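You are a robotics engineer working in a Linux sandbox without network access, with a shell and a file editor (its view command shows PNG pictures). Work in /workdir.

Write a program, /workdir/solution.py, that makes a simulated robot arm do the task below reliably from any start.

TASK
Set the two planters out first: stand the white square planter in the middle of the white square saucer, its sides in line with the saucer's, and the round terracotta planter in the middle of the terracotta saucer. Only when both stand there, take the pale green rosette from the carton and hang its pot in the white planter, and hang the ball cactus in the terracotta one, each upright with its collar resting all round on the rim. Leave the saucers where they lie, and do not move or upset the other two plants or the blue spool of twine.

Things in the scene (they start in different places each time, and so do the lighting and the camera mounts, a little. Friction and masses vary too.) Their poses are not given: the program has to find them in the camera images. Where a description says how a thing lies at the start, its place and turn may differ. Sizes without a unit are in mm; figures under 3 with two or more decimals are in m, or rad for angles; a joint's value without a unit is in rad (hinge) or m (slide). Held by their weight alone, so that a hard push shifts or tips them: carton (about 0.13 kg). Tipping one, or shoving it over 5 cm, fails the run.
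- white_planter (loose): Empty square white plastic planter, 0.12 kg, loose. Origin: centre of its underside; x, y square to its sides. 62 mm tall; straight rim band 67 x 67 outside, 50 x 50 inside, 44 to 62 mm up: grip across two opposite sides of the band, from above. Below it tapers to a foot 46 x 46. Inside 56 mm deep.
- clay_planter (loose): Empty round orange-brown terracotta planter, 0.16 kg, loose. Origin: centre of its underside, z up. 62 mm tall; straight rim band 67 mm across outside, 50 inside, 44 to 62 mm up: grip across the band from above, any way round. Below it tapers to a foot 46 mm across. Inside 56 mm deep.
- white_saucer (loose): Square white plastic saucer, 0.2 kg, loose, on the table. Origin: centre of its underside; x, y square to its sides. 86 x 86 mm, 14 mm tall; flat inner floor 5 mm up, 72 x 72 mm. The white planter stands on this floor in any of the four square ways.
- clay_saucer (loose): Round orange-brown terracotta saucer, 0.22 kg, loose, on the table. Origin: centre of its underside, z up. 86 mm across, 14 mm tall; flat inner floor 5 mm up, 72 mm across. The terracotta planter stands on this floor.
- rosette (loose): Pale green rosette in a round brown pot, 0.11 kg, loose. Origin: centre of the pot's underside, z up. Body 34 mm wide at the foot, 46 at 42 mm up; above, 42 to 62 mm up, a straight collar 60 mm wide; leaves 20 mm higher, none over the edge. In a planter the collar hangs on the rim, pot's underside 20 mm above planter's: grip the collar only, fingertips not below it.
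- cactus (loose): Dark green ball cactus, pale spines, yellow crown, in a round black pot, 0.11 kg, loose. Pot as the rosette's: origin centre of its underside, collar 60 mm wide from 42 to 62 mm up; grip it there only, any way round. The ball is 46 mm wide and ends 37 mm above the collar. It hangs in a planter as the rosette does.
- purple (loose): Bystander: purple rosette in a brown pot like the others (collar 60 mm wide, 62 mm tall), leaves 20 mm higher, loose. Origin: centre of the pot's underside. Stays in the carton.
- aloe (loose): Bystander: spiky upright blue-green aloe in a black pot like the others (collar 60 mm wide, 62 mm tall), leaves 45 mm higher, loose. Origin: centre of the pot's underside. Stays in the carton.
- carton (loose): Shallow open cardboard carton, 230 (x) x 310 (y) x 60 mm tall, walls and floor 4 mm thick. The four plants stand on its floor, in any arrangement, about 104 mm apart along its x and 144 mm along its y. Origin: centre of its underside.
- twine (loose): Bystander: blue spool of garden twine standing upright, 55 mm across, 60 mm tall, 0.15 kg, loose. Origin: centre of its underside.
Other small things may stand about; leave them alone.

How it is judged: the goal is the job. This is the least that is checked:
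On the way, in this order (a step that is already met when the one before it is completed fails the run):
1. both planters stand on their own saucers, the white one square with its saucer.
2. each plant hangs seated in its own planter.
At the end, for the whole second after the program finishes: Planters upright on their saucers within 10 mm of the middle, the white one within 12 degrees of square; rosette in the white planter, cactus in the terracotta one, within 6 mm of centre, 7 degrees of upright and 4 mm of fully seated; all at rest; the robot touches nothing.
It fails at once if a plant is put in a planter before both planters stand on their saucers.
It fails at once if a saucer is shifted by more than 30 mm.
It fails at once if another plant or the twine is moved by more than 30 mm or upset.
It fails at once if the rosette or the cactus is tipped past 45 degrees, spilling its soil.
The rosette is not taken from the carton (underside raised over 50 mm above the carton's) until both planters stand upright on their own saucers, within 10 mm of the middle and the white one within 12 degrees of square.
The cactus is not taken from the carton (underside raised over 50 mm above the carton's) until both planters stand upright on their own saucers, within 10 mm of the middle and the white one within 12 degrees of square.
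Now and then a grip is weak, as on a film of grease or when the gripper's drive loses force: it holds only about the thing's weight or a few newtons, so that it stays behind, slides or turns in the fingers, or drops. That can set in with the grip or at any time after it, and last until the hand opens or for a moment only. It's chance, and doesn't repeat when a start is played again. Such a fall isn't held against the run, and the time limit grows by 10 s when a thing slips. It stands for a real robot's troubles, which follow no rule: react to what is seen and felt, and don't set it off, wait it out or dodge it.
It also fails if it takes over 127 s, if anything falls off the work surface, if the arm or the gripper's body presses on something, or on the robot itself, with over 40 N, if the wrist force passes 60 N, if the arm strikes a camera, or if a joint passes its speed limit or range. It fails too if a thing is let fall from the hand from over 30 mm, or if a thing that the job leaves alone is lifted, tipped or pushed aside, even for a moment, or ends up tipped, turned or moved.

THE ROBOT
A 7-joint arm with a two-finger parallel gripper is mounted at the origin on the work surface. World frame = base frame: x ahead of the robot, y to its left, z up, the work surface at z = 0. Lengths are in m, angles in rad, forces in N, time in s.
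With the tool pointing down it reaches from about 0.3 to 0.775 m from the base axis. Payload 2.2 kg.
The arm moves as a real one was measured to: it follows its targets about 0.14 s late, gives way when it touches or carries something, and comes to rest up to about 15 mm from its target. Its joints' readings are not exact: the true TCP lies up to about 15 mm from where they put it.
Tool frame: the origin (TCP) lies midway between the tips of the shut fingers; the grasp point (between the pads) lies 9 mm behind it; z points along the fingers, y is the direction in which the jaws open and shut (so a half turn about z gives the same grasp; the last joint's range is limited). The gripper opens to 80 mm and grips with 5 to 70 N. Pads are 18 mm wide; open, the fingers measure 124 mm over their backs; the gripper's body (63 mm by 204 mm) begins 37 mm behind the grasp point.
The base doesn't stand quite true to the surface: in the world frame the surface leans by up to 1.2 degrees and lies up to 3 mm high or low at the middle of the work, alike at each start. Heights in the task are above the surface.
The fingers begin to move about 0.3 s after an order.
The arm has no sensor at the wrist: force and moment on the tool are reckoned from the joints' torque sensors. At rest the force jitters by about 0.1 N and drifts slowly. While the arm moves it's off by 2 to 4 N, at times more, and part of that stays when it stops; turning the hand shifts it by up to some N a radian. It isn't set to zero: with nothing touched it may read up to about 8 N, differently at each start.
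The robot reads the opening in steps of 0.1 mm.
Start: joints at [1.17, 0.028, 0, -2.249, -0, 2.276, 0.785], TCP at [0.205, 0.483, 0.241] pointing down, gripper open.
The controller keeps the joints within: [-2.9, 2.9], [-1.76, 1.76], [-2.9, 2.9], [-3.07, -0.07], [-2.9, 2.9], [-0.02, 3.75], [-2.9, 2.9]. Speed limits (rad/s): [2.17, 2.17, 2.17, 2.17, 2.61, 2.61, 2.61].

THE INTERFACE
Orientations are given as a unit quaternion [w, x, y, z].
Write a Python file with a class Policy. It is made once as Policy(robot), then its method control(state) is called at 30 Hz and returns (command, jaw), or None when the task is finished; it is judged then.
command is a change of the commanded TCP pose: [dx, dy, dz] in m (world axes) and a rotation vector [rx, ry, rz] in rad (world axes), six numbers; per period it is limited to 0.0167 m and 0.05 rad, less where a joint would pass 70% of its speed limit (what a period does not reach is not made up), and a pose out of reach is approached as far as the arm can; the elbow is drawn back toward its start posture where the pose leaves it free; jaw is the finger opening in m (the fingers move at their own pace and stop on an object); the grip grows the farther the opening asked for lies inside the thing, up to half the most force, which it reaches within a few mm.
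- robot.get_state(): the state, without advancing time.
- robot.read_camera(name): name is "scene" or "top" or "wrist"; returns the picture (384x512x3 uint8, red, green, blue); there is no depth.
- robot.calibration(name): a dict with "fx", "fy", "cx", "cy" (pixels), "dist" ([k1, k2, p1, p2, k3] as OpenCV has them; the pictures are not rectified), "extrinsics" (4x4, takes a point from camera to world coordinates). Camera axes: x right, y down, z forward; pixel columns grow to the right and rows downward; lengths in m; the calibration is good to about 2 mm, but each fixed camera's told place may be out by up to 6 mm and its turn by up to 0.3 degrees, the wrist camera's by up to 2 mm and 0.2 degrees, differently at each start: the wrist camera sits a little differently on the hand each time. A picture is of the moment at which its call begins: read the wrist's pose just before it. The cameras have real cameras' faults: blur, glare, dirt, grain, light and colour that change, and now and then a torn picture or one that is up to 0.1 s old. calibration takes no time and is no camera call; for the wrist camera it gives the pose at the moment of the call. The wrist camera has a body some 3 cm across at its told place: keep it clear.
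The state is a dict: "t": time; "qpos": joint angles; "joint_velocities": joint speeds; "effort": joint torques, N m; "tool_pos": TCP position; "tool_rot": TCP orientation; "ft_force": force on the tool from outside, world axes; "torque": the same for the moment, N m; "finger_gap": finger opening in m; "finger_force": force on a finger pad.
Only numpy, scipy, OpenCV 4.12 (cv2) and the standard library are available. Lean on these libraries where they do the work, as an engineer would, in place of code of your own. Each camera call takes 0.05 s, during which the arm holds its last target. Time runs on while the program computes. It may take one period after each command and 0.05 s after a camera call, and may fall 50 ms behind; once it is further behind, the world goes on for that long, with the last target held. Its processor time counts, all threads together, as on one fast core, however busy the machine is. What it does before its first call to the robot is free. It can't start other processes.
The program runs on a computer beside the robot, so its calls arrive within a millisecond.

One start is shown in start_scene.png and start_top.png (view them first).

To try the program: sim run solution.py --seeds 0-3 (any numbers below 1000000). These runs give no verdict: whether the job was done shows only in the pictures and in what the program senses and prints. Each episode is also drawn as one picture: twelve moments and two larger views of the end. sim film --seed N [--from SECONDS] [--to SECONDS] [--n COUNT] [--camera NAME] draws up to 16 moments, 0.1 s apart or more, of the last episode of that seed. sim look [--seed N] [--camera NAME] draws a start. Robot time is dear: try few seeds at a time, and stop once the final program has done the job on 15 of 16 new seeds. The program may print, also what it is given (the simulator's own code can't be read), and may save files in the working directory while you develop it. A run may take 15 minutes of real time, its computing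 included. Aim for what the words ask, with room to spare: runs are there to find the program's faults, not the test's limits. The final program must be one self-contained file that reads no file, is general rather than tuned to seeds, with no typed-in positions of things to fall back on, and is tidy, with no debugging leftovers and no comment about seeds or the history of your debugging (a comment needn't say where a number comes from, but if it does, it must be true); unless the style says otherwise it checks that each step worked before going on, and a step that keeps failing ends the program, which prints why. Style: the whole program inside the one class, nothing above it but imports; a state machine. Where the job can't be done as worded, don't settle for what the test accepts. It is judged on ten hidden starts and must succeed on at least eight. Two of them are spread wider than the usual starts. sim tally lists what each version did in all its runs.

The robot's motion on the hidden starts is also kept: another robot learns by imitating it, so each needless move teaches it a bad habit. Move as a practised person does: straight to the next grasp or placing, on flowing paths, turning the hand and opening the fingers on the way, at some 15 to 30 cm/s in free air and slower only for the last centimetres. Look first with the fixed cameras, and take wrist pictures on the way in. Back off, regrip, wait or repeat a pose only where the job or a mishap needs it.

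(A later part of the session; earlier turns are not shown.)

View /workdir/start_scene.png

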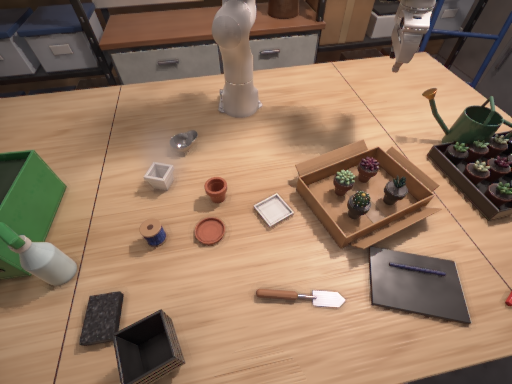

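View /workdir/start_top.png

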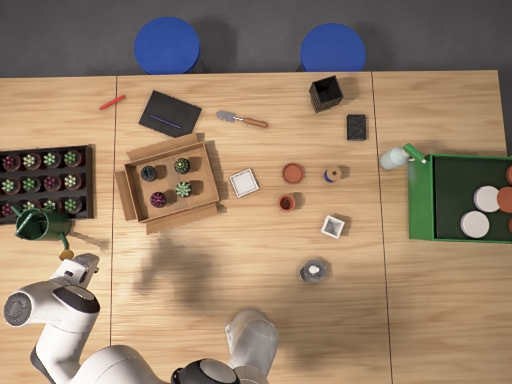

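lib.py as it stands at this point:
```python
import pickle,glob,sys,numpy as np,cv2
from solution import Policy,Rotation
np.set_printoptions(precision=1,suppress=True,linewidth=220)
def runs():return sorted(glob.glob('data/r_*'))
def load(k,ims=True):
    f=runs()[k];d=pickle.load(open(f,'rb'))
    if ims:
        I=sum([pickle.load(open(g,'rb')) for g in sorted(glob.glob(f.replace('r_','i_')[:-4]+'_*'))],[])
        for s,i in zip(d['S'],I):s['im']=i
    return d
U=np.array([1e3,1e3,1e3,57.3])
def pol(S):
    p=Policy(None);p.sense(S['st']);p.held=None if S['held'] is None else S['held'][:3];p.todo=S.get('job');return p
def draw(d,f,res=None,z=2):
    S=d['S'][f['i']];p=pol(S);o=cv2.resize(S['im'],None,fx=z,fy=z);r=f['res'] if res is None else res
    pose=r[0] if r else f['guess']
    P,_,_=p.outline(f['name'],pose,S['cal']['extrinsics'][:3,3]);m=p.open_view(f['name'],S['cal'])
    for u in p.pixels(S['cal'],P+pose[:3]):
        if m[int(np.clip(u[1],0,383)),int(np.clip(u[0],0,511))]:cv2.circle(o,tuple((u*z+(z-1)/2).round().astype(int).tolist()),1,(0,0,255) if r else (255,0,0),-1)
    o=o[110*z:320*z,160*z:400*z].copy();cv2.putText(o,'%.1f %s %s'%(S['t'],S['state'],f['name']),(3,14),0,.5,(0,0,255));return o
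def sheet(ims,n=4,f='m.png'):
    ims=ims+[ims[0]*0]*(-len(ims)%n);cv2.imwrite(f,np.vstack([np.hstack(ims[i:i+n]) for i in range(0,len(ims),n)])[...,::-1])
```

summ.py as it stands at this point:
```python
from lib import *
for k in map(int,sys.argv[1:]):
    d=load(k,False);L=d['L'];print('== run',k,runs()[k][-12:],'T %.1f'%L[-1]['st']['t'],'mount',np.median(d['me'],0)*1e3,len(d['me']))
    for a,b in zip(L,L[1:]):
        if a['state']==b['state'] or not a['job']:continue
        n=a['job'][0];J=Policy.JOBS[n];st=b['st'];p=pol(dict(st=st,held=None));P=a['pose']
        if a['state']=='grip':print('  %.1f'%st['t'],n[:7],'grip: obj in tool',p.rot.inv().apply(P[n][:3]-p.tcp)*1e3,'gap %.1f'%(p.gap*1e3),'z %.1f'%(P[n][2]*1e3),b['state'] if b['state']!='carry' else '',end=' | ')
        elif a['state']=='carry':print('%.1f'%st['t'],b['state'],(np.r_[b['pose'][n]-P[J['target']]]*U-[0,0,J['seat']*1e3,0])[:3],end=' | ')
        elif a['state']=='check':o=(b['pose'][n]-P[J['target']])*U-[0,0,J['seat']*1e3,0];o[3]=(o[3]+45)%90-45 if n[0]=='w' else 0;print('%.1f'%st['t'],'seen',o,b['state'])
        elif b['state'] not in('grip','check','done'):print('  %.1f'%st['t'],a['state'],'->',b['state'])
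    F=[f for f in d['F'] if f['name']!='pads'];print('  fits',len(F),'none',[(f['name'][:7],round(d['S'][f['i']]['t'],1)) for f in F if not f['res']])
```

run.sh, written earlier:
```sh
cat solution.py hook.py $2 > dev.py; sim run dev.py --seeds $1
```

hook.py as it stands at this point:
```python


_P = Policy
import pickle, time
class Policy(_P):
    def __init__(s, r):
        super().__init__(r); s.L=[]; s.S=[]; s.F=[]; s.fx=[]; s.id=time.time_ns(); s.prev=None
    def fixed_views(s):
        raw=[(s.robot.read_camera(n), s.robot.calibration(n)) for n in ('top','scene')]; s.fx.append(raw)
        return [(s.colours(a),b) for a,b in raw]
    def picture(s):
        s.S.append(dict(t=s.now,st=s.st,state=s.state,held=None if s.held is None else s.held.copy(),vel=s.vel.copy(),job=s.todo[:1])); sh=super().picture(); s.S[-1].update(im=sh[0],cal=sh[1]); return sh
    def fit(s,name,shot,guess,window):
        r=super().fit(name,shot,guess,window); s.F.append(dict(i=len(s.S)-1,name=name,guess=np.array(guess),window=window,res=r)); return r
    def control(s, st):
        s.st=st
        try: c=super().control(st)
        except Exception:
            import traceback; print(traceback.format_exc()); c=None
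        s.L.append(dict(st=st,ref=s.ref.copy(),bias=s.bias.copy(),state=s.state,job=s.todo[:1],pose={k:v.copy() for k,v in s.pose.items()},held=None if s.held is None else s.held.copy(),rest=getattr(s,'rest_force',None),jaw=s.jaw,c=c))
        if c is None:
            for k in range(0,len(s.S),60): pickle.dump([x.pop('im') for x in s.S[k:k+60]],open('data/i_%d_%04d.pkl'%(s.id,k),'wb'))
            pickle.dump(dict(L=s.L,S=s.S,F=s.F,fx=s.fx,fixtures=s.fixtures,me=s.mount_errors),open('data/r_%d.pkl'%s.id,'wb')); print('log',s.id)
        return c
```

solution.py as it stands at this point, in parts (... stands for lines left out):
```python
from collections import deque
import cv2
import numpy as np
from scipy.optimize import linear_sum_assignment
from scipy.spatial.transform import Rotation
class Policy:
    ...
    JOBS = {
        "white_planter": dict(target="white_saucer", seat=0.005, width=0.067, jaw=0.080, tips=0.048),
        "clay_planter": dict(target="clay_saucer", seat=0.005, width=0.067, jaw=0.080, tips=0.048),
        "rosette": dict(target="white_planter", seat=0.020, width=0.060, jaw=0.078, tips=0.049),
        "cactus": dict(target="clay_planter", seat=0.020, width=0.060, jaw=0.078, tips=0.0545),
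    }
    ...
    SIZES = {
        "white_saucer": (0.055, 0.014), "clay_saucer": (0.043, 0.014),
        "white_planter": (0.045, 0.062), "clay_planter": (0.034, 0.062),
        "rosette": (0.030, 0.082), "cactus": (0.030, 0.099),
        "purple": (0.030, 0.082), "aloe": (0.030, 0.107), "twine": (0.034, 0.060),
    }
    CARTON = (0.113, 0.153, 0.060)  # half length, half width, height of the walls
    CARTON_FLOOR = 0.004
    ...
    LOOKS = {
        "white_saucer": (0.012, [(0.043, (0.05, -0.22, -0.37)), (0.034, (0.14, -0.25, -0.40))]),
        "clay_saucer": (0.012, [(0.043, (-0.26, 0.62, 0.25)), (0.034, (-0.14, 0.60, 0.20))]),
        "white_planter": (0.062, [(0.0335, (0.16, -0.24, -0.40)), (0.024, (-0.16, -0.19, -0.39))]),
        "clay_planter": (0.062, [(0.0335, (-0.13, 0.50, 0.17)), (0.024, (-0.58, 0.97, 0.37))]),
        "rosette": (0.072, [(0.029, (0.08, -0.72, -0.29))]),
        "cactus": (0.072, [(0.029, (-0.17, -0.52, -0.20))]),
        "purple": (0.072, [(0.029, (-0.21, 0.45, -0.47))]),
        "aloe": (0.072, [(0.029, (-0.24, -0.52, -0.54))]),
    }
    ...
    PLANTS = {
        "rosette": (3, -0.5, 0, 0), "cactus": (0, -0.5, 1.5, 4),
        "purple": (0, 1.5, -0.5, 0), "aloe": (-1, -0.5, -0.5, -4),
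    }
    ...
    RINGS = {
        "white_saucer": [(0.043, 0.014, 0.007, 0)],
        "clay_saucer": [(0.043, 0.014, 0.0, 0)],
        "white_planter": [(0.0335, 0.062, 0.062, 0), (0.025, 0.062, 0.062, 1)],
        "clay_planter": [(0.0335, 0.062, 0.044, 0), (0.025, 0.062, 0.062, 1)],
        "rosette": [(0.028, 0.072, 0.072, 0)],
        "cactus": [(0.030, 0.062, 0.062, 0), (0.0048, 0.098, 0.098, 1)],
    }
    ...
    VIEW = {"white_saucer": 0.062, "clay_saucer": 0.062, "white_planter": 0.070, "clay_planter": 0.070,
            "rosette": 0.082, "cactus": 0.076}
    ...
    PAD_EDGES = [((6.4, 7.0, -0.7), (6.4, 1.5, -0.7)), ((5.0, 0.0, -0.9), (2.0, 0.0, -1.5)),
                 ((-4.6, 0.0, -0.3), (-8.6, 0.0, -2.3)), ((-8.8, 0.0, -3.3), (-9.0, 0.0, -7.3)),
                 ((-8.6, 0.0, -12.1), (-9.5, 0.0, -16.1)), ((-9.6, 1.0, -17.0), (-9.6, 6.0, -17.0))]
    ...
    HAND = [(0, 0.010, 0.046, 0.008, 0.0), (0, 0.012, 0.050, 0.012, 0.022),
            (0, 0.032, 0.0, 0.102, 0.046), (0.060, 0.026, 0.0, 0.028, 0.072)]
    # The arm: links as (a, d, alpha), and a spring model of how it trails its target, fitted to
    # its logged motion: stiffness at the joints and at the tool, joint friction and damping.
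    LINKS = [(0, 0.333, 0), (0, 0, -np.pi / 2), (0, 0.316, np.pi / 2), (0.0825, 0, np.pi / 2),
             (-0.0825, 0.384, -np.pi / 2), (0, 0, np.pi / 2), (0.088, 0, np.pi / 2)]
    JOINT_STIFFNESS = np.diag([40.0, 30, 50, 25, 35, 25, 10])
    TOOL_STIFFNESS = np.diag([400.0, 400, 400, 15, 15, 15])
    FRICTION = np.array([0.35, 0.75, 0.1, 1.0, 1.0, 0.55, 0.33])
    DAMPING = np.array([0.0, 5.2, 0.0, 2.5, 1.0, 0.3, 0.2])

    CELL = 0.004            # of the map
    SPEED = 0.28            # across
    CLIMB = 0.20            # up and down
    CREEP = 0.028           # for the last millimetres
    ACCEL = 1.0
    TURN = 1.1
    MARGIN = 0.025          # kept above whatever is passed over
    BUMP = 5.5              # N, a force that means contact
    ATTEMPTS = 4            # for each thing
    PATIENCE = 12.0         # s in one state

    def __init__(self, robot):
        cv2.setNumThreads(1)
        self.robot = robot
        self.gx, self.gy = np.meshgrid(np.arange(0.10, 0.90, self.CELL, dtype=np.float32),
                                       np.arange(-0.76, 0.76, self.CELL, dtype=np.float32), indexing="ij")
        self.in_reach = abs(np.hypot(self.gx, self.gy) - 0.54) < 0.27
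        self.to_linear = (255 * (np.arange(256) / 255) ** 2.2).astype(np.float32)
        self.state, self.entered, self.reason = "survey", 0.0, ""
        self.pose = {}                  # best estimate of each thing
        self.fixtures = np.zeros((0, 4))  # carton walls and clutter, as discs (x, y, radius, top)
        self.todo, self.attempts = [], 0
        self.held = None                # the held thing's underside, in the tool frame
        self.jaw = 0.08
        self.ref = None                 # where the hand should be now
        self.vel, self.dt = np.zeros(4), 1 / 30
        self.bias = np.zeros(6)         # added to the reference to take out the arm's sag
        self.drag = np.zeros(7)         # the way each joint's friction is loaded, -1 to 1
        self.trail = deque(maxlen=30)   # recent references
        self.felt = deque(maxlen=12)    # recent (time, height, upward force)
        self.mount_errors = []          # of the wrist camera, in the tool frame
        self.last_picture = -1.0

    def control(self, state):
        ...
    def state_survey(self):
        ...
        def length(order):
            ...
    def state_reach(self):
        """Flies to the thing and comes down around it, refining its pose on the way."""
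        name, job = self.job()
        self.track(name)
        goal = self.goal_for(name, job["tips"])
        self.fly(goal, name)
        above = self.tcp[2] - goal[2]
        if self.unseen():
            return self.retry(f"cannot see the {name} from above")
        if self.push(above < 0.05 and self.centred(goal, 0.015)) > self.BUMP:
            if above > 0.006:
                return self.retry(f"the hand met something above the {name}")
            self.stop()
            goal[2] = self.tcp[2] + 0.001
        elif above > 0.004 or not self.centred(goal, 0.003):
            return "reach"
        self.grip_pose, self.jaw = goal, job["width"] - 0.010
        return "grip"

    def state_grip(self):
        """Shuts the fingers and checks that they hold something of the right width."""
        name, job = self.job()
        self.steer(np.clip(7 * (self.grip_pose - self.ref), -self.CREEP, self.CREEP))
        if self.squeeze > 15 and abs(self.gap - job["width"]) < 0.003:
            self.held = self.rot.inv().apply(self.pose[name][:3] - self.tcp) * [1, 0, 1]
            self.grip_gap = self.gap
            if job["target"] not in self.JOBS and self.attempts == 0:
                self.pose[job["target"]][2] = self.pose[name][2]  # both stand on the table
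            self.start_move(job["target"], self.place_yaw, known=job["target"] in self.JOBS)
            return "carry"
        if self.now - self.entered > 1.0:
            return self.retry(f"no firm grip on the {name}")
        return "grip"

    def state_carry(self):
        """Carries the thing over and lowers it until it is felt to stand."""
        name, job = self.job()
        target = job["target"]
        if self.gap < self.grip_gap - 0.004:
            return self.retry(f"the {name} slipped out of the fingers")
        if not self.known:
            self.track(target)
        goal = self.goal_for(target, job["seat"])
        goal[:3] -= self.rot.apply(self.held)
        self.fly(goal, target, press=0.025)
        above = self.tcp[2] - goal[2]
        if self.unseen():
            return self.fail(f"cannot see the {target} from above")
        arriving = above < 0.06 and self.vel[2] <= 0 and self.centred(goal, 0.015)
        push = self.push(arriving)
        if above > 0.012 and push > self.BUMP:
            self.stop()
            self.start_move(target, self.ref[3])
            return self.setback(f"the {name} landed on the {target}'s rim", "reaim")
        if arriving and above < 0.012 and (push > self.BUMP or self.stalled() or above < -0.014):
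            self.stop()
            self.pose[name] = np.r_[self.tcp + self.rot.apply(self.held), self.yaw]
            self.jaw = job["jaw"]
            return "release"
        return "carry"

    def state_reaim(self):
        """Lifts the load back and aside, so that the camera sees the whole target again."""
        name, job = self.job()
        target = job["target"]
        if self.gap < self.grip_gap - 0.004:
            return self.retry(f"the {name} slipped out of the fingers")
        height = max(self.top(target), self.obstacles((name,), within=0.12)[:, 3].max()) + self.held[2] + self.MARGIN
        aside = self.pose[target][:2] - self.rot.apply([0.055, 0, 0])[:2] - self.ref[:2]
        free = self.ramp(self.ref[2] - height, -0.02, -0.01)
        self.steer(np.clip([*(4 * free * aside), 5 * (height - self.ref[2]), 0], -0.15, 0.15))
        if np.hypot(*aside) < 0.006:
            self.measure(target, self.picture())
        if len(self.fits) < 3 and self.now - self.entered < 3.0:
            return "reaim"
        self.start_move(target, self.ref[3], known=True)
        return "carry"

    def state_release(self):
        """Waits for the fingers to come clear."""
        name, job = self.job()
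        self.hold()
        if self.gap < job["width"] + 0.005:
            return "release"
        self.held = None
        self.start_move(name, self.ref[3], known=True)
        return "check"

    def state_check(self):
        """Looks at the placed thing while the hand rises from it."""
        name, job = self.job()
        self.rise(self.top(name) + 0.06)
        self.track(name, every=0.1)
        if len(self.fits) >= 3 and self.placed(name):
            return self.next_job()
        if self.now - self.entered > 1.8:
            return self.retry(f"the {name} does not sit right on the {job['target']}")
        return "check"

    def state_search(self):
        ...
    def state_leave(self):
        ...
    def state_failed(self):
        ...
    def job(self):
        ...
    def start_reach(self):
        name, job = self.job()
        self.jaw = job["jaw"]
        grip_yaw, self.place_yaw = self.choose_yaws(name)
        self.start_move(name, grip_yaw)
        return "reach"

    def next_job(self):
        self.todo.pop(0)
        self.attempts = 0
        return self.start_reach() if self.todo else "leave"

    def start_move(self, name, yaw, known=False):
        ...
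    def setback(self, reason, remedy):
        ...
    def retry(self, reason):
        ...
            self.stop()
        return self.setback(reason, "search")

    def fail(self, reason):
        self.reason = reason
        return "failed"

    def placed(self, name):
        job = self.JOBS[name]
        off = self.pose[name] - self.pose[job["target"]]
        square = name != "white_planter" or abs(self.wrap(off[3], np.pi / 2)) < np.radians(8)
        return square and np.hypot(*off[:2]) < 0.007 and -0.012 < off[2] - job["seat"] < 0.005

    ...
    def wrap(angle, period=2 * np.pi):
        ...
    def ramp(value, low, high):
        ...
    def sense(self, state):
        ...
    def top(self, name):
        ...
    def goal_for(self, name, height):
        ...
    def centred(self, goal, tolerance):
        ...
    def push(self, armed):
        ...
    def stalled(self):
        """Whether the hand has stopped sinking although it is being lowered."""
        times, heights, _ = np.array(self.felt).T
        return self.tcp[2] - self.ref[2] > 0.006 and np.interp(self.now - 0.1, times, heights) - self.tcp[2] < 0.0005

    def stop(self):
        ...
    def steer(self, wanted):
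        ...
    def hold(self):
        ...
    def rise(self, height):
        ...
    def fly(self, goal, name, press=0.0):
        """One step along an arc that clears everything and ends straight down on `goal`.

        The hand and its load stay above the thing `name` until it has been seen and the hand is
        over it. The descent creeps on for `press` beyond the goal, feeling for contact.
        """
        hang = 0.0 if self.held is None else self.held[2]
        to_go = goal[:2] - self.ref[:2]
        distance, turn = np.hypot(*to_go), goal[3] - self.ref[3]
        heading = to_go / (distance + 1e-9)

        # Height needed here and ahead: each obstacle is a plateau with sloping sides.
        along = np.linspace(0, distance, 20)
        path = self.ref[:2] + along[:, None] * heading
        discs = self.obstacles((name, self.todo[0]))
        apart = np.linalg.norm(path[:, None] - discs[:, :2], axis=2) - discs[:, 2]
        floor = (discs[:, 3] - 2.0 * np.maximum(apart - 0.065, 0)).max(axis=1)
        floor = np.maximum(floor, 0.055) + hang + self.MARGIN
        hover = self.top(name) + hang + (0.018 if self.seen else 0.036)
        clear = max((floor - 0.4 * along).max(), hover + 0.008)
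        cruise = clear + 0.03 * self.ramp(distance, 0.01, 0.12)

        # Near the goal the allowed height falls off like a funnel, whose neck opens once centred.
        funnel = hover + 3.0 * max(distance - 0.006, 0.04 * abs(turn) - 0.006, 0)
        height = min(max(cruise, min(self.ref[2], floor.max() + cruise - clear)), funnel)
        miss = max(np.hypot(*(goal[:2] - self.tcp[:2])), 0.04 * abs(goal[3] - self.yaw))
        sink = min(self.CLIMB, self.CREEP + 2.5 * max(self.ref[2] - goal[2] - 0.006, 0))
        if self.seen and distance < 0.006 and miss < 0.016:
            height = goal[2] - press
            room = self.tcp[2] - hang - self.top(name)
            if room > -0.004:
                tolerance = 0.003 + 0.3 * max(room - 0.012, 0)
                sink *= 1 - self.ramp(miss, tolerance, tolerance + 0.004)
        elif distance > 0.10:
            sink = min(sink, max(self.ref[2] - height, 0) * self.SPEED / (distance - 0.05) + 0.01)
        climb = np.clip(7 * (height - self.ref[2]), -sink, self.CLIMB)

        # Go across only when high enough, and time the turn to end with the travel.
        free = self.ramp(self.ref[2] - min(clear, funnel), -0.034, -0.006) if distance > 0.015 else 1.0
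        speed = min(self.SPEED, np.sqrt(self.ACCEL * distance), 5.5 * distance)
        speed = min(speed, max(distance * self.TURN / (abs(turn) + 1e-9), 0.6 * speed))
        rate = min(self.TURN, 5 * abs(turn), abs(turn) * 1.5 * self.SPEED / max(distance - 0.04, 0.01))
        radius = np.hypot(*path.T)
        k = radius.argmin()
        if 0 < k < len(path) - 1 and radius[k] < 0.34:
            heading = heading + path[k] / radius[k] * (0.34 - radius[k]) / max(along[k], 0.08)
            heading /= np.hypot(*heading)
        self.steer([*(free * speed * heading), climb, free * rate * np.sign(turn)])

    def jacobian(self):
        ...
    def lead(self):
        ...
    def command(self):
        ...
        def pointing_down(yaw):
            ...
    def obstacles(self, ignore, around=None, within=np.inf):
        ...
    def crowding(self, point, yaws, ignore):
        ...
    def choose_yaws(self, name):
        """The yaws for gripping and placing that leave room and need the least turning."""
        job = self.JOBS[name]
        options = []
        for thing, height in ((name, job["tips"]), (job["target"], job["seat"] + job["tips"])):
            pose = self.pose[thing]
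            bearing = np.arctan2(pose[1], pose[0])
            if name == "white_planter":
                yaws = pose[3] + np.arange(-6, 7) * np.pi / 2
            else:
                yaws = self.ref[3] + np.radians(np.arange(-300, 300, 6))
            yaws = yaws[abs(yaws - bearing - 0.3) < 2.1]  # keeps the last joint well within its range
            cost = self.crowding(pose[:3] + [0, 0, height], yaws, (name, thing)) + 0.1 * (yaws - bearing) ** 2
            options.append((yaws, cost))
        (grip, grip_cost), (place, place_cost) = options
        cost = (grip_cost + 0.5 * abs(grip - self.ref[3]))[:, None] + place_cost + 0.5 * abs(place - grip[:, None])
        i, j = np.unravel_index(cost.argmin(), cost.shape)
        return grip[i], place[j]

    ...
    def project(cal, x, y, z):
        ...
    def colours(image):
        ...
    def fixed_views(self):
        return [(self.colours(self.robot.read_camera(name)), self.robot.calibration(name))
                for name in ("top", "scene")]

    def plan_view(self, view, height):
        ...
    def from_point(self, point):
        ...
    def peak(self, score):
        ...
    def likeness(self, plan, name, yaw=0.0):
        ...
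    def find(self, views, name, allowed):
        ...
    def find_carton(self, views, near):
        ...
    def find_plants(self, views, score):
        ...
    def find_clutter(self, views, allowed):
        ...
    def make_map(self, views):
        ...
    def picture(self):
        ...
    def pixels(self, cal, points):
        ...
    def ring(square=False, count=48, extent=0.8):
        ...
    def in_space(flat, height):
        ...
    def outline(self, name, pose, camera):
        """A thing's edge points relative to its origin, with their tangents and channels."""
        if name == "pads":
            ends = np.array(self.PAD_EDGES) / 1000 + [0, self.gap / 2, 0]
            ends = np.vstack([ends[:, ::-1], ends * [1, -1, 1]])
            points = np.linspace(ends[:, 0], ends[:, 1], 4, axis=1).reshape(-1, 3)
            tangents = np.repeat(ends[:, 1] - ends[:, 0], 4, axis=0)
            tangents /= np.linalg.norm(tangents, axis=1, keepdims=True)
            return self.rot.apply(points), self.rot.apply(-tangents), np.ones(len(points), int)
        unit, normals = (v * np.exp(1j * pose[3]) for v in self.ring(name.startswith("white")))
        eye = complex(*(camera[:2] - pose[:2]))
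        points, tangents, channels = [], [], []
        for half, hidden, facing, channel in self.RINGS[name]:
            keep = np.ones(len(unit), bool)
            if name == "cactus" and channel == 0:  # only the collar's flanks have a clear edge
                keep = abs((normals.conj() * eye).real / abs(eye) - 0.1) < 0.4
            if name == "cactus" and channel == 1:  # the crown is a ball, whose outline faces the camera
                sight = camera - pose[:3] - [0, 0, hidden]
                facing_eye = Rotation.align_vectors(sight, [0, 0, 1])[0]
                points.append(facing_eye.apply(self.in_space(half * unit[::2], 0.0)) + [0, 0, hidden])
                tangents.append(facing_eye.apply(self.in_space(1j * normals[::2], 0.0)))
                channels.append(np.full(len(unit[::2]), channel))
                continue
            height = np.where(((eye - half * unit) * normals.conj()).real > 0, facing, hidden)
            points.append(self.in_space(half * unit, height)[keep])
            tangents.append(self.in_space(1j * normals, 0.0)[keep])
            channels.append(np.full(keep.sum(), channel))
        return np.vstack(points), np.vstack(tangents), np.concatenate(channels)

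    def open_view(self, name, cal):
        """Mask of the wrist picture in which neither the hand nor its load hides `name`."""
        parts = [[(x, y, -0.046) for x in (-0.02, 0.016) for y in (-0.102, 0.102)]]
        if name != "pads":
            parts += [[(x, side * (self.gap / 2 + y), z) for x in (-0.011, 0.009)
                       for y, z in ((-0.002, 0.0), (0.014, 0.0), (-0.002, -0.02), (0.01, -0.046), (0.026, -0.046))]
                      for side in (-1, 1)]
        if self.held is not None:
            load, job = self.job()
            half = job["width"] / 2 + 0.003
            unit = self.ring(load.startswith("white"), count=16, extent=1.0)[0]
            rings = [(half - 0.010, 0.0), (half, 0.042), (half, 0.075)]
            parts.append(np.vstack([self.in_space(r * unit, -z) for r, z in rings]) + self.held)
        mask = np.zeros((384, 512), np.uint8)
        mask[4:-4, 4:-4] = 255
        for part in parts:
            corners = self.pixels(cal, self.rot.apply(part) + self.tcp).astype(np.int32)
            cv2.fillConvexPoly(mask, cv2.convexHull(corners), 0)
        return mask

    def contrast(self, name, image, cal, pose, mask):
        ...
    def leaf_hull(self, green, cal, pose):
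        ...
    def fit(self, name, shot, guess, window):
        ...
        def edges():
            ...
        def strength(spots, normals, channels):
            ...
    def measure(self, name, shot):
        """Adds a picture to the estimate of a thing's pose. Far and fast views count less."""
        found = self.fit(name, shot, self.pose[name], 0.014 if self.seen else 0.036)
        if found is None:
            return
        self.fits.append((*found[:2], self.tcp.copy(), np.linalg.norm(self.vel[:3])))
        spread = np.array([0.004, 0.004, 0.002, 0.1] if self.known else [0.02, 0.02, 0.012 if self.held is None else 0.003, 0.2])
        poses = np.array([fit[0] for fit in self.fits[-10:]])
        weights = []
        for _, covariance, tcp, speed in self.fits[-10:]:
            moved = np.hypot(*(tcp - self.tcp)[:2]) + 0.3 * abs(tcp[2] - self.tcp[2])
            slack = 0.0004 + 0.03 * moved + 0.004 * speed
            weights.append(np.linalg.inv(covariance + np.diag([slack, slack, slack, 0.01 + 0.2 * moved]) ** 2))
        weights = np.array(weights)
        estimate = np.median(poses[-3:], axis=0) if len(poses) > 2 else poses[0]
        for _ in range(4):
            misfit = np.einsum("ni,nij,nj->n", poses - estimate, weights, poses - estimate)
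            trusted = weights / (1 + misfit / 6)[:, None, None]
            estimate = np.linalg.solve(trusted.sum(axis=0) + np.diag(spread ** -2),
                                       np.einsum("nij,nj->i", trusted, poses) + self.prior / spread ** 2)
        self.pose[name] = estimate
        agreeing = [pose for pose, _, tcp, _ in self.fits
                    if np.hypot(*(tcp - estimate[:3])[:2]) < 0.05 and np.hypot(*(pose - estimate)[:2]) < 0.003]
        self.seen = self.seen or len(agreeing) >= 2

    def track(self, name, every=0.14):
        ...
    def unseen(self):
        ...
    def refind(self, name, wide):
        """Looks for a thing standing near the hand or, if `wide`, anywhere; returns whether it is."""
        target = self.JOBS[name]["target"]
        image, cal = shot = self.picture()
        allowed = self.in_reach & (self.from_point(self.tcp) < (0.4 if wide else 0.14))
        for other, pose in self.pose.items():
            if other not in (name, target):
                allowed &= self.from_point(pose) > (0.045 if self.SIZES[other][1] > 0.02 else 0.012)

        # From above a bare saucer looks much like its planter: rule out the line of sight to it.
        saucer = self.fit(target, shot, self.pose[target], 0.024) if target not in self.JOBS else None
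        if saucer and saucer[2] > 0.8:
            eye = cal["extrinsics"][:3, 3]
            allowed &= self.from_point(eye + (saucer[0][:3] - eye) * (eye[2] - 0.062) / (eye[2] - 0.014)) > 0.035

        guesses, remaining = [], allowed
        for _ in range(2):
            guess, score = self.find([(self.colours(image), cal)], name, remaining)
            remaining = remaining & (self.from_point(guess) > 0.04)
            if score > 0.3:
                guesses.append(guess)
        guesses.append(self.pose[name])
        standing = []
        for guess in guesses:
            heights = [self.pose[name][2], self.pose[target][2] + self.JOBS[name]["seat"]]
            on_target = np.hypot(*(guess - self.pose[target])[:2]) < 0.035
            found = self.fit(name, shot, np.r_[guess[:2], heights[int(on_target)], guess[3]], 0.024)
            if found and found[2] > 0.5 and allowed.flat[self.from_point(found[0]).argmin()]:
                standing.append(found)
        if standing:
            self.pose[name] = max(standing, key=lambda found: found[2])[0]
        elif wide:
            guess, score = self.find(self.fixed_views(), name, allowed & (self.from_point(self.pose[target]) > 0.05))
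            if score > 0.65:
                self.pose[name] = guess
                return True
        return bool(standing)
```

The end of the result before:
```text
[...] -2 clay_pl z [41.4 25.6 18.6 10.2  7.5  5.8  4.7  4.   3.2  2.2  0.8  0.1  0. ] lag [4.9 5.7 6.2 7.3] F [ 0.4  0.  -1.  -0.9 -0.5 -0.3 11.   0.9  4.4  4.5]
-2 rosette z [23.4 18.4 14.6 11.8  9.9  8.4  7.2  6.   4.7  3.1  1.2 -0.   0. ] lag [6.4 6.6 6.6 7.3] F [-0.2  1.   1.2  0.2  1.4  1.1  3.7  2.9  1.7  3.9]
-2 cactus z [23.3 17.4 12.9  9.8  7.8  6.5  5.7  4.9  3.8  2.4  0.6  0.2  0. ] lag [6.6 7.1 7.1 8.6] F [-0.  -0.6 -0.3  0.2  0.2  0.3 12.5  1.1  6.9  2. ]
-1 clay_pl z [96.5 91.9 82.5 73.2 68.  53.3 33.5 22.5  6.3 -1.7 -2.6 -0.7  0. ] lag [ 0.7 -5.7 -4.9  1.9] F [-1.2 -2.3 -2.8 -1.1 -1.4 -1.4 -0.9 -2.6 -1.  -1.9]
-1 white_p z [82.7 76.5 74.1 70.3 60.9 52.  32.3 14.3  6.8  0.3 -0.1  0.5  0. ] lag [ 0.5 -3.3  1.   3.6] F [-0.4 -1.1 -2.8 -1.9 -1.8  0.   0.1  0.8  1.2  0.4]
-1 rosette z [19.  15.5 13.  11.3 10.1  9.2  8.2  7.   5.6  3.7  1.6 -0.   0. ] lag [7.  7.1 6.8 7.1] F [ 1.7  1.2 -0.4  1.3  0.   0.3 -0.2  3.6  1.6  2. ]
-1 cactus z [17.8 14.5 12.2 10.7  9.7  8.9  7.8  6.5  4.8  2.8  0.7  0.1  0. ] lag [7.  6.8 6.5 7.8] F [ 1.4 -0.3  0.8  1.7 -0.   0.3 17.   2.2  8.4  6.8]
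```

```bash
cd /workdir; python3 - <<'E'
exec(open('ed.py').read())
rep("SPEED = 0.28 ","SPEED = 0.26 ");rep("CLIMB = 0.20 ","CLIMB = 0.18 ");rep("CREEP = 0.028 ","CREEP = 0.024 ");rep("ACCEL = 1.0","ACCEL = 0.85")
rep("self.CREEP + 2.5 * max(self.ref[2] - goal[2] - 0.006, 0)","self.CREEP + 2.2 * max(self.ref[2] - goal[2] - 0.005, 0)")
rep("[0.0, 5.2, 0.0, 2.5,","[0.0, 4.5, 0.0, 2.4,")
rep("    ATTEMPTS = 4 ","    FIRM = 20.0             # N on a pad, below which a grip is weak\n    ATTEMPTS = 5 ")
rep("self.squeeze > 15 and","self.squeeze > self.FIRM and")
rep("abs(yaws - bearing - 0.3) < 2.1","abs(yaws - bearing - 0.4) < 1.9")
rep('''            return self.retry(f"cannot see the {name} from above")
''','''            self.mistaken.append(self.pose[name].copy())
            return self.retry(f"cannot see the {name} from above")
''')
rep('''        self.todo, self.attempts = [], 0
''','''        self.mistaken = []              # places where a thing was expected but not seen
        self.todo, self.attempts = [], 0
''')
between("    def state_carry","    def state_release",'''    def state_carry(self):
        """Carries the thing over and lowers it until it is felt to stand."""
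        name, job = self.job()
        target = job["target"]
        if self.lost():
            return self.retry(f"the {name} slipped out of the fingers")
        weak = self.squeeze < self.FIRM
        if weak and self.vel[2] > 0 and np.linalg.norm(self.tcp - self.grip_pose[:3]) < 0.02:
            return "put_back"
        if not self.known:
            self.track(target)
        goal = self.goal_for(target, job["seat"])
        goal[:3] -= self.rot.apply(self.held)
        self.fly(goal, target, press=0.025)
        if self.unseen():
            return self.start_reaim(f"cannot see the {target} past the {name}")

        above = self.tcp[2] - goal[2]
        arriving = above < 0.06 and self.vel[2] <= 0 and self.centred(goal, 0.015)
        push = self.push(arriving)
        if above > 0.018:
            return self.start_reaim(f"the {name} landed on the {target}'s rim") if push > self.BUMP else "carry"
        # A weak grip lets the fingers slide on past the seat without feeling it.
        if push > self.BUMP or (push > 2.0 and self.stalled()) or (arriving and above < (-0.005 if weak else -0.014)):
            self.stop()
            self.pose[name] = np.r_[self.tcp + self.rot.apply(self.held), self.yaw]
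            self.jaw = job["jaw"]
            return "release"
        return "carry"

    def state_put_back(self):
        """Sets a weakly held thing down where it has just been lifted from."""
        self.steer(np.clip(5 * (self.grip_pose - self.ref), -0.06, 0.06))
        down = abs(self.vel[2]) < 0.015 and self.vel[2] <= 0 and self.tcp[2] - self.grip_pose[2] < 0.003
        if self.lost() or down or self.now - self.entered > 1.5:
            return self.retry(f"the grip on the {self.todo[0]} went weak")
        return "put_back"

    def state_reaim(self):
        """Lifts the load back and aside, so that the camera sees the whole target."""
        name, job = self.job()
        target = job["target"]
        if self.lost():
            return self.retry(f"the {name} slipped out of the fingers")
        height = self.obstacles((name,), within=0.12)[:, 3].max() + self.held[2] + self.MARGIN
        aside = self.pose[target][:2] - self.rot.apply([0.055, 0, 0])[:2] - self.ref[:2]
        free = self.ramp(self.ref[2] - height, -0.02, -0.01)
        self.steer(np.clip([*(4 * free * aside), 5 * (height - self.ref[2]), 0], -0.15, 0.15))
        if np.hypot(*aside) < 0.006:
            self.measure(target, self.picture())
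        if len(self.fits) >= 3:
            self.start_move(target, self.ref[3], known=True)
            return "carry"
        return "reaim" if self.now - self.entered < 4.0 else self.fail(f"cannot see the {target}")

''')
rep('''        if len(self.fits) >= 3 and self.placed(name):
            return self.next_job()
        if self.now - self.entered > 1.8:
''','''        late = self.now - self.entered > 1.8
        if len(self.fits) >= (1 if late else 3) and self.placed(name):
            return self.next_job()
        if late:
''')
rep('''    def next_job(self):''','''    def start_reaim(self, reason):
        self.stop()
        self.start_move(self.job()[1]["target"], self.ref[3])
        return self.setback(reason, "reaim")

    def next_job(self):''')
rep('''    def placed(self''','''    def lost(self):
        return self.gap < self.grip_gap - 0.004

    def placed(self''')
rep("self.tcp[2] - self.ref[2] > 0.006 and","self.tcp[2] - self.ref[2] > 0.005 and")
rep("[0.004, 0.004, 0.002, 0.1]","[0.005, 0.005, 0.004, 0.1]")
rep('''        return [(self.colours(self.robot.read_camera(name)), self.robot.calibration(name))
                for name in ("top", "scene")]
''','''        """Both fixed cameras' views, each the median of three pictures against grain and tears."""
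        views = []
        for name in ("top", "scene"):
            image = np.median([self.robot.read_camera(name) for _ in range(3)], axis=0)
            views.append((self.colours(image), self.robot.calibration(name)))
        return views
''')
rep('''            guess, score = self.find(self.fixed_views(), name, allowed & (self.from_point(self.pose[target]) > 0.05))
            if score > 0.65:''','''            for pose in self.mistaken + [self.pose[target]]:
                allowed &= self.from_point(pose) > 0.05
            guess, score = self.find(self.fixed_views(), name, allowed)
            if score > 0.6:''')
rep("(0.4 if wide else 0.14)","(np.inf if wide else 0.14)")
rep('''        self.todo.pop(0)
        self.attempts = 0
''','''        self.todo.pop(0)
        self.attempts, self.mistaken = 0, []
''')
between("        unit, normals = (v *","    def open_view",'''        unit, normals = (v * np.exp(1j * pose[3]) for v in self.ring(name.startswith("white")))
        eye = complex(*(camera[:2] - pose[:2]))
        parts = []
        for half, hidden, facing, channel in self.RINGS[name]:
            height = np.where(((eye - half * unit) * normals.conj()).real > 0, facing, hidden)
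            points, tangents = self.in_space(half * unit, height), self.in_space(1j * normals, 0.0)
            if name == "cactus" and channel == 0:  # only the collar's flanks have a clear edge
                flanks = abs((normals.conj() * eye).real / abs(eye) - 0.1) < 0.4
                points, tangents = points[flanks], tangents[flanks]
            elif name == "cactus":  # the crown is a ball, whose outline faces the camera
                centre = points.mean(axis=0)
                turn = Rotation.align_vectors(camera - pose[:3] - centre, [0, 0, 1])[0]
                points, tangents = turn.apply(points[::2] - centre) + centre, turn.apply(tangents[::2])
            parts.append((points, tangents, np.full(len(points), channel)))
        return tuple(np.concatenate(part) for part in zip(*parts))

''')
save()
h=open('hook.py').read();i=h.index("    def fixed_views");j=h.index("    def picture");open('hook.py','w').write(h[:i]+h[j:])
E
python3 - <<'E'
from lib import *
for k in range(-6,0):
    L=load(k,False)['L'];print(min(l['st']['finger_force'] for l in L if l['state']=='carry'),end=' ')
E
python3 mock.py 0 1 2 3
cat > inj.py <<'E'
_Q=Policy
class Policy(_Q):
    """dev only: provokes the recovery paths"""
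    done=()
    def control(s,st):
        c=super().control(st)
        if c is None or not s.todo:return c
        n=s.todo[0];J=s.JOBS[n];el=s.now-s.entered
        if n=='white_planter' and 'w' not in s.done:
            if s.state=='search':s.done+=('w',)
            elif s.state=='put_back' or(s.state=='carry' and el>.05):return c[0],s.grip_gap+.0001
        if n=='clay_planter' and 'c' not in s.done:
            if s.state=='search':s.done+=('c',)
            elif s.state=='carry' and el>.8 and np.hypot(*(s.tcp-s.pose[J['target']][:3])[:2])<.01 and s.tcp[2]<.095:return c[0],.08
            if s.state=='carry' and s.gap>s.grip_gap+.003:s.grip_gap=1
        if n=='rosette' and 'r' not in s.done and s.state=='carry':
            s.done+=('r',);s.pose['white_planter'][:2]+=[.013,.004]
        return c
E
python3 - <<'E'
s=open('/workdir/inj.py').read()
s=s.replace("""            elif s.state=='carry' and el>.8 and np.hypot(*(s.tcp-s.pose[J['target']][:3])[:2])<.01 and s.tcp[2]<.095:return c[0],.08
            if s.state=='carry' and s.gap>s.grip_gap+.003:s.grip_gap=1
""","""            elif s.state=='carry' and s.gap>s.grip_gap+.002:s.grip_gap=1
            elif s.state=='carry' and el>.8 and np.hypot(*(s.tcp-s.pose[J['target']][:3])[:2])<.03:return c[0],.08
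""");open('/workdir/inj.py','w').write(s)
E
bash run.sh 9-10 inj.py; python3 summ.py -2 -1
```

```text
25.92645674943924 5.711728557944298 34.88789498806 19.93852249742048 34.98799564491492 34.950411915779114 0 clear 33 ['reach 0.3 y43/43', 'reach 9.8 y34/34', 'reach 15.9 y4/4', 'reach 24.7 y28/28', 'done 35.5']
1 clear 22 ['reach 0.3 y22/45', 'reach 9.2 y45/45', 'reach 14.8 y57/57', 'reach 22.4 y21/15', 'done 30.9']
2 clear 25 ['reach 0.3 y0/-45', 'reach 8.9 y-45/-45', 'reach 14.7 y-45/-45', 'reach 23.6 y69/69', 'done 32.2']
3 clear 33 ['reach 0.3 y43/43', 'reach 8.6 y-22/-11', 'reach 16.3 y-29/-29', 'reach 23.9 y1/1', 'done 33.9']
seed 9: ran (15.65 s, 0.57 s of it while the program computed)
  peaks (forces smoothed over 0.04 s; joint_speed as a share of its limit): {'wrist_N': 2.83, 'joint_speed': 0.35}
  printed:
    7.8 s: the clay_planter slipped out of the fingers
    Gave up: the clay_planter is not standing anywhere in sight
    log 1799221822157566163
seed 10: ran (15.24 s, 0.28 s of it while the program computed)
  peaks (forces smoothed over 0.04 s; joint_speed as a share of its limit): {'wrist_N': 5.19, 'joint_speed': 0.36}
  printed:
    7.3 s: the clay_planter slipped out of the fingers
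    Gave up: the clay_planter is not standing anywhere in sight
    log 1799221822428706565
seed 9 drawn, picture: /workdir/pics/film_15_9.png
seed 10 drawn, picture: /workdir/pics/film_15_10.png
2 run
== run -2 57566163.pkl T 14.3 mount [-0.4 -0.2 -0.4] 12
  5.1 clay_pl grip: obj in tool [-1.4  0.9 48.9] gap 65.2 z -1.1  | 7.8 search [311.1 276.8  -5.9] |   13.8 search -> failed
  fits 132 none [('clay_sa', 7.2), ('clay_pl', 8.1), ('clay_pl', 8.1), ('clay_pl', 8.2), ('clay_pl', 8.2), ('clay_pl', 8.2), ('clay_pl', 8.3), ('clay_pl', 8.3), ('clay_pl', 8.3), ('clay_pl', 8.4), ('clay_pl', 8.4), ('clay_pl', 8.6), ('clay_pl', 8.6), ('clay_pl', 8.7), ('clay_pl', 8.7), ('clay_pl', 8.7), ('clay_pl', 8.8), ('clay_pl', 8.8), ('clay_pl', 8.8), ('clay_pl', 8.8), ('clay_pl', 8.9), ('clay_pl', 8.9), ('clay_pl', 9.0), ('clay_pl', 9.0), ('clay_pl', 9.1), ('clay_pl', 9.1), ('clay_pl', 9.1), ('clay_pl', 9.2), ('clay_pl', 9.2), ('clay_pl', 9.2), ('clay_pl', 9.2), ('clay_pl', 9.3), ('clay_pl', 9.3), ('clay_pl', 9.4), ('clay_pl', 9.4), ('clay_pl', 9.5), ('clay_pl', 9.5), ('clay_pl', 9.6), ('clay_pl', 9.6), ('clay_pl', 9.7), ('clay_pl', 9.7), ('clay_pl', 9.8), ('clay_pl', 9.8), ('clay_pl', 9.8), ('clay_pl', 9.8), ('clay_pl', 9.9), ('clay_pl', 9.9), ('clay_pl', 10.0), ('clay_pl', 10.0), ('clay_pl', 10.1), ('clay_pl', 10.1), ('clay_pl', 10.2), ('clay_pl', 10.2), ('clay_pl', 11.5), ('clay_pl', 11.5), ('clay_pl', 11.9), ('clay_pl', 11.9), ('clay_pl', 11.9), ('clay_pl', 12.3), ('clay_pl', 12.3), ('clay_pl', 12.7), ('clay_pl', 12.7), ('clay_pl', 13.1), ('clay_pl', 13.1), ('clay_pl', 13.4), ('clay_pl', 13.4), ('clay_pl', 13.8), ('clay_pl', 13.8)]
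== run -1 28706565.pkl T 13.9 mount [-1.7 -2.2  1.2] 12
  5.6 clay_pl grip: obj in tool [-1.4 -0.3 48. ] gap 67.0 z -4.2  | 7.3 search [-127.2  -40.5   -8.2] |   13.4 search -> failed
  fits 142 none [('clay_pl', 7.7), ('clay_pl', 7.7), ('clay_pl', 7.7), ('clay_pl', 7.8), ('clay_pl', 7.8), ('clay_pl', 7.9), ('clay_pl', 7.9), ('clay_pl', 7.9), ('clay_pl', 7.9), ('clay_pl', 7.9), ('clay_pl', 7.9), ('clay_pl', 8.0), ('clay_pl', 8.0), ('clay_pl', 8.0), ('clay_pl', 8.1), ('clay_pl', 8.1), ('clay_pl', 8.1), ('clay_pl', 8.2), ('clay_pl', 8.2), ('clay_pl', 8.2), ('clay_pl', 8.3), ('clay_pl', 8.3), ('clay_pl', 8.3), ('clay_pl', 8.4), ('clay_pl', 8.4), ('clay_pl', 8.4), ('clay_pl', 8.4), ('clay_pl', 8.4), ('clay_pl', 8.4), ('clay_pl', 8.5), ('clay_pl', 8.5), ('clay_pl', 8.5), ('clay_pl', 8.6), ('clay_pl', 8.6), ('clay_pl', 8.6), ('clay_pl', 8.7), ('clay_pl', 8.7), ('clay_pl', 8.7), ('clay_pl', 8.8), ('clay_pl', 8.8), ('clay_pl', 8.8), ('clay_pl', 8.9), ('clay_pl', 8.9), ('clay_pl', 8.9), ('clay_pl', 8.9), ('clay_pl', 8.9), ('clay_pl', 8.9), ('clay_pl', 9.0), ('clay_pl', 9.0), ('clay_pl', 9.0), ('clay_pl', 9.1), ('clay_pl', 9.1), ('clay_pl', 9.1), ('clay_pl', 9.2), ('clay_pl', 9.2), ('clay_pl', 9.2), ('clay_pl', 9.3), ('clay_pl', 9.3), ('clay_pl', 9.3), ('clay_pl', 9.4), ('clay_pl', 9.4), ('clay_pl', 9.4), ('clay_pl', 9.4), ('clay_pl', 9.4), ('clay_pl', 9.4), ('clay_pl', 9.5), ('clay_pl', 9.5), ('clay_pl', 9.5), ('clay_pl', 9.6), ('clay_pl', 9.6), ('clay_pl', 9.6), ('clay_pl', 9.7), ('clay_pl', 9.7), ('clay_pl', 9.7), ('clay_pl', 9.8), ('clay_pl', 9.8), ('clay_pl', 9.8), ('clay_pl', 11.1), ('clay_pl', 11.1), ('clay_pl', 11.5), ('clay_pl', 11.5), ('clay_pl', 11.9), ('clay_pl', 11.9), ('clay_pl', 12.3), ('clay_pl', 12.7), ('clay_pl', 12.7), ('clay_pl', 13.0), ('clay_pl', 13.0), ('clay_pl', 13.4), ('clay_pl', 13.4)]
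```

View /workdir/pics/film_15_9.png

View /workdir/pics/film_15_10.png

```bash
cd /workdir && sed -n 1,470p solution.py
```

```bash
cd /workdir && sed -n 471,1000p solution.py
```

```bash
cd /workdir && cat inj.py hook.py run.sh summ.py ed.py; sim tally
```

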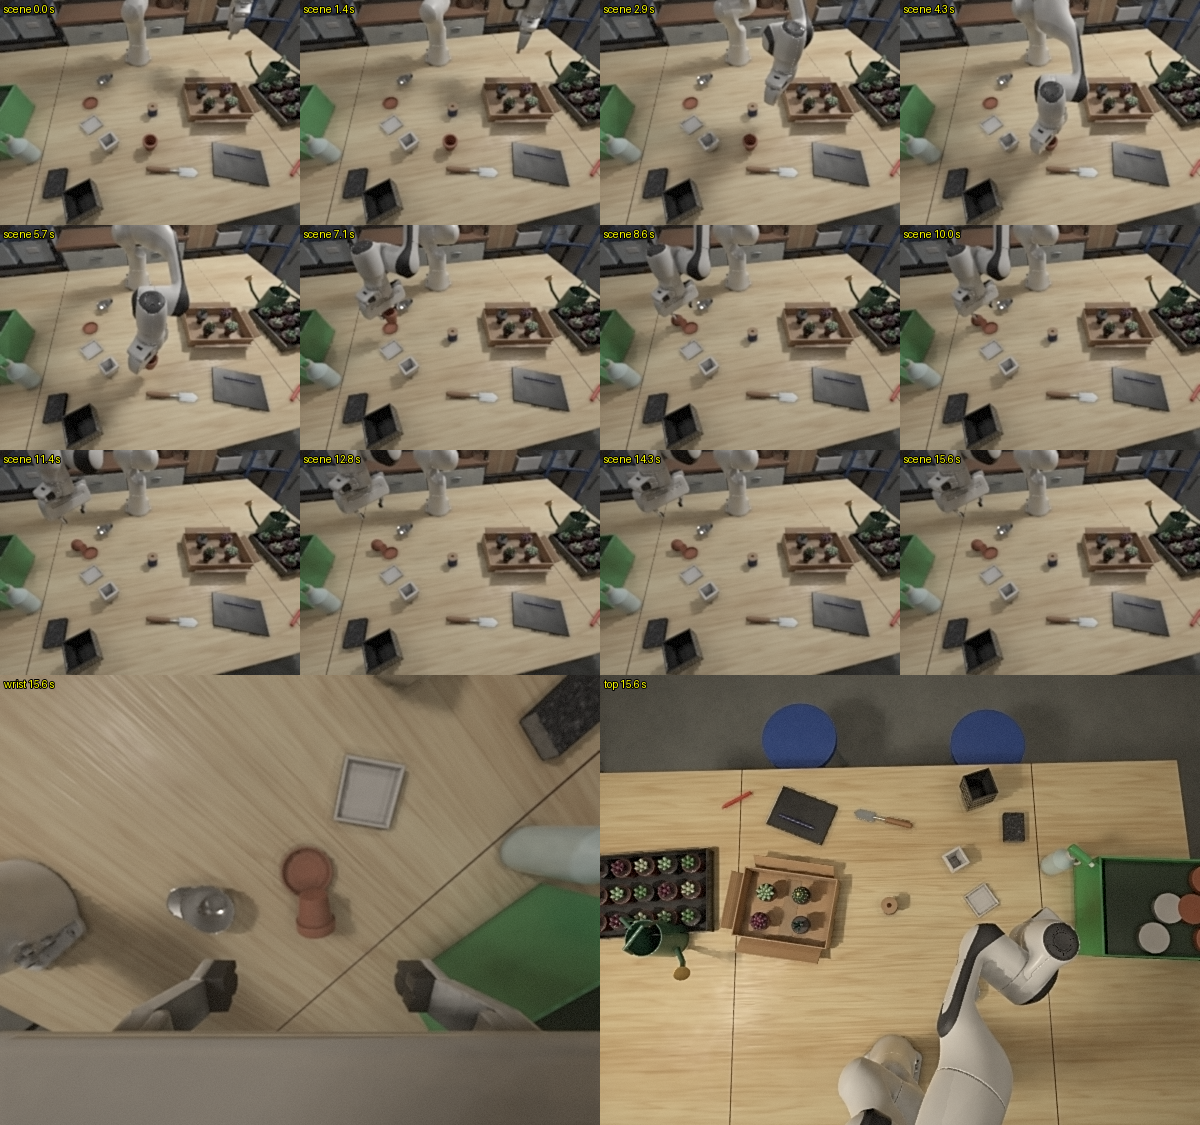

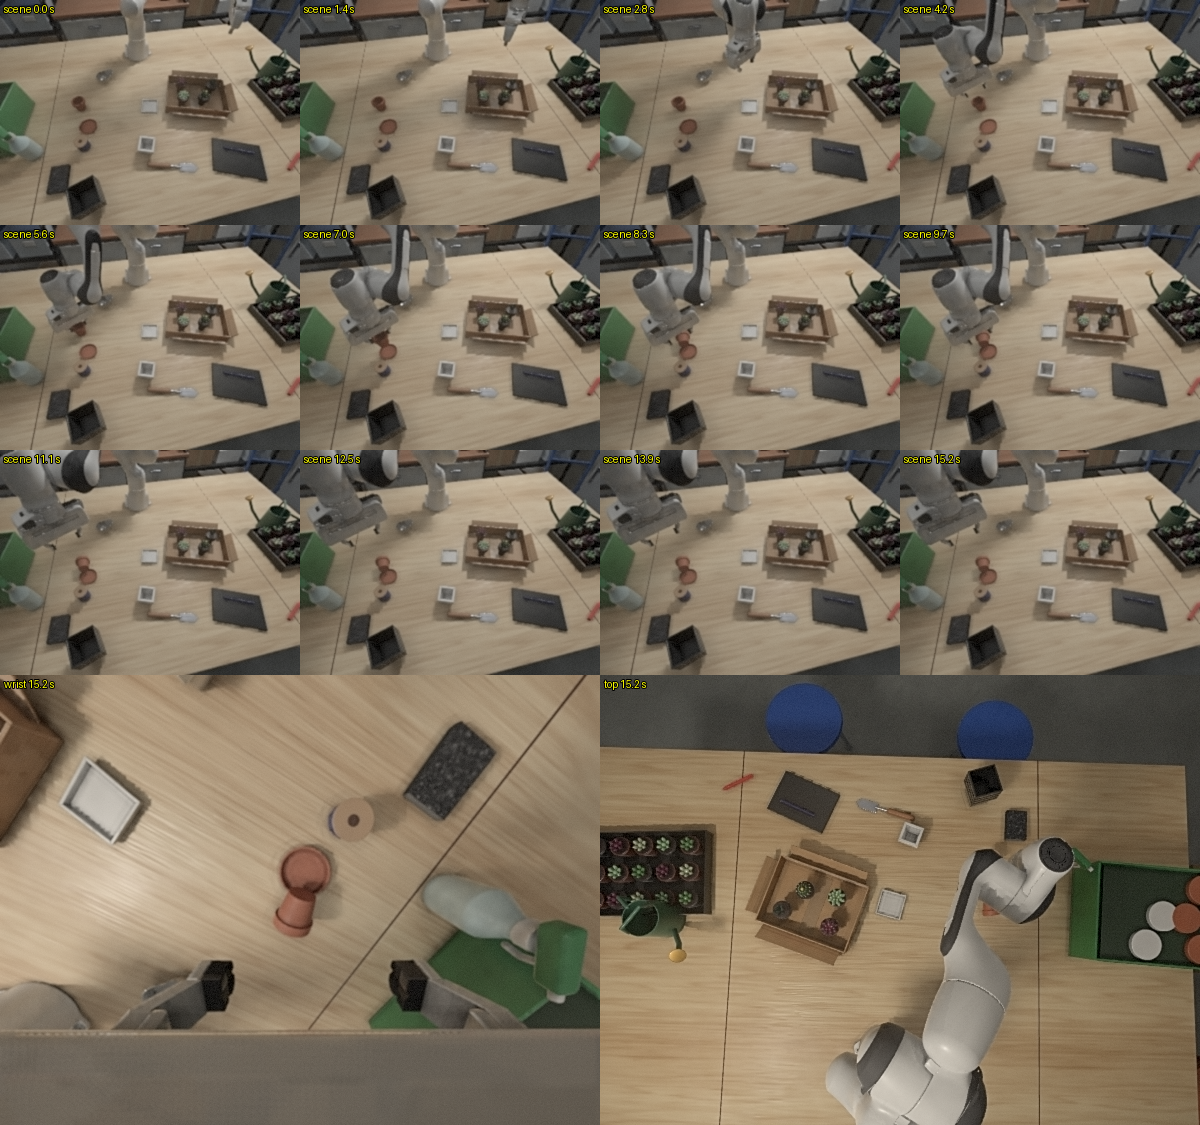

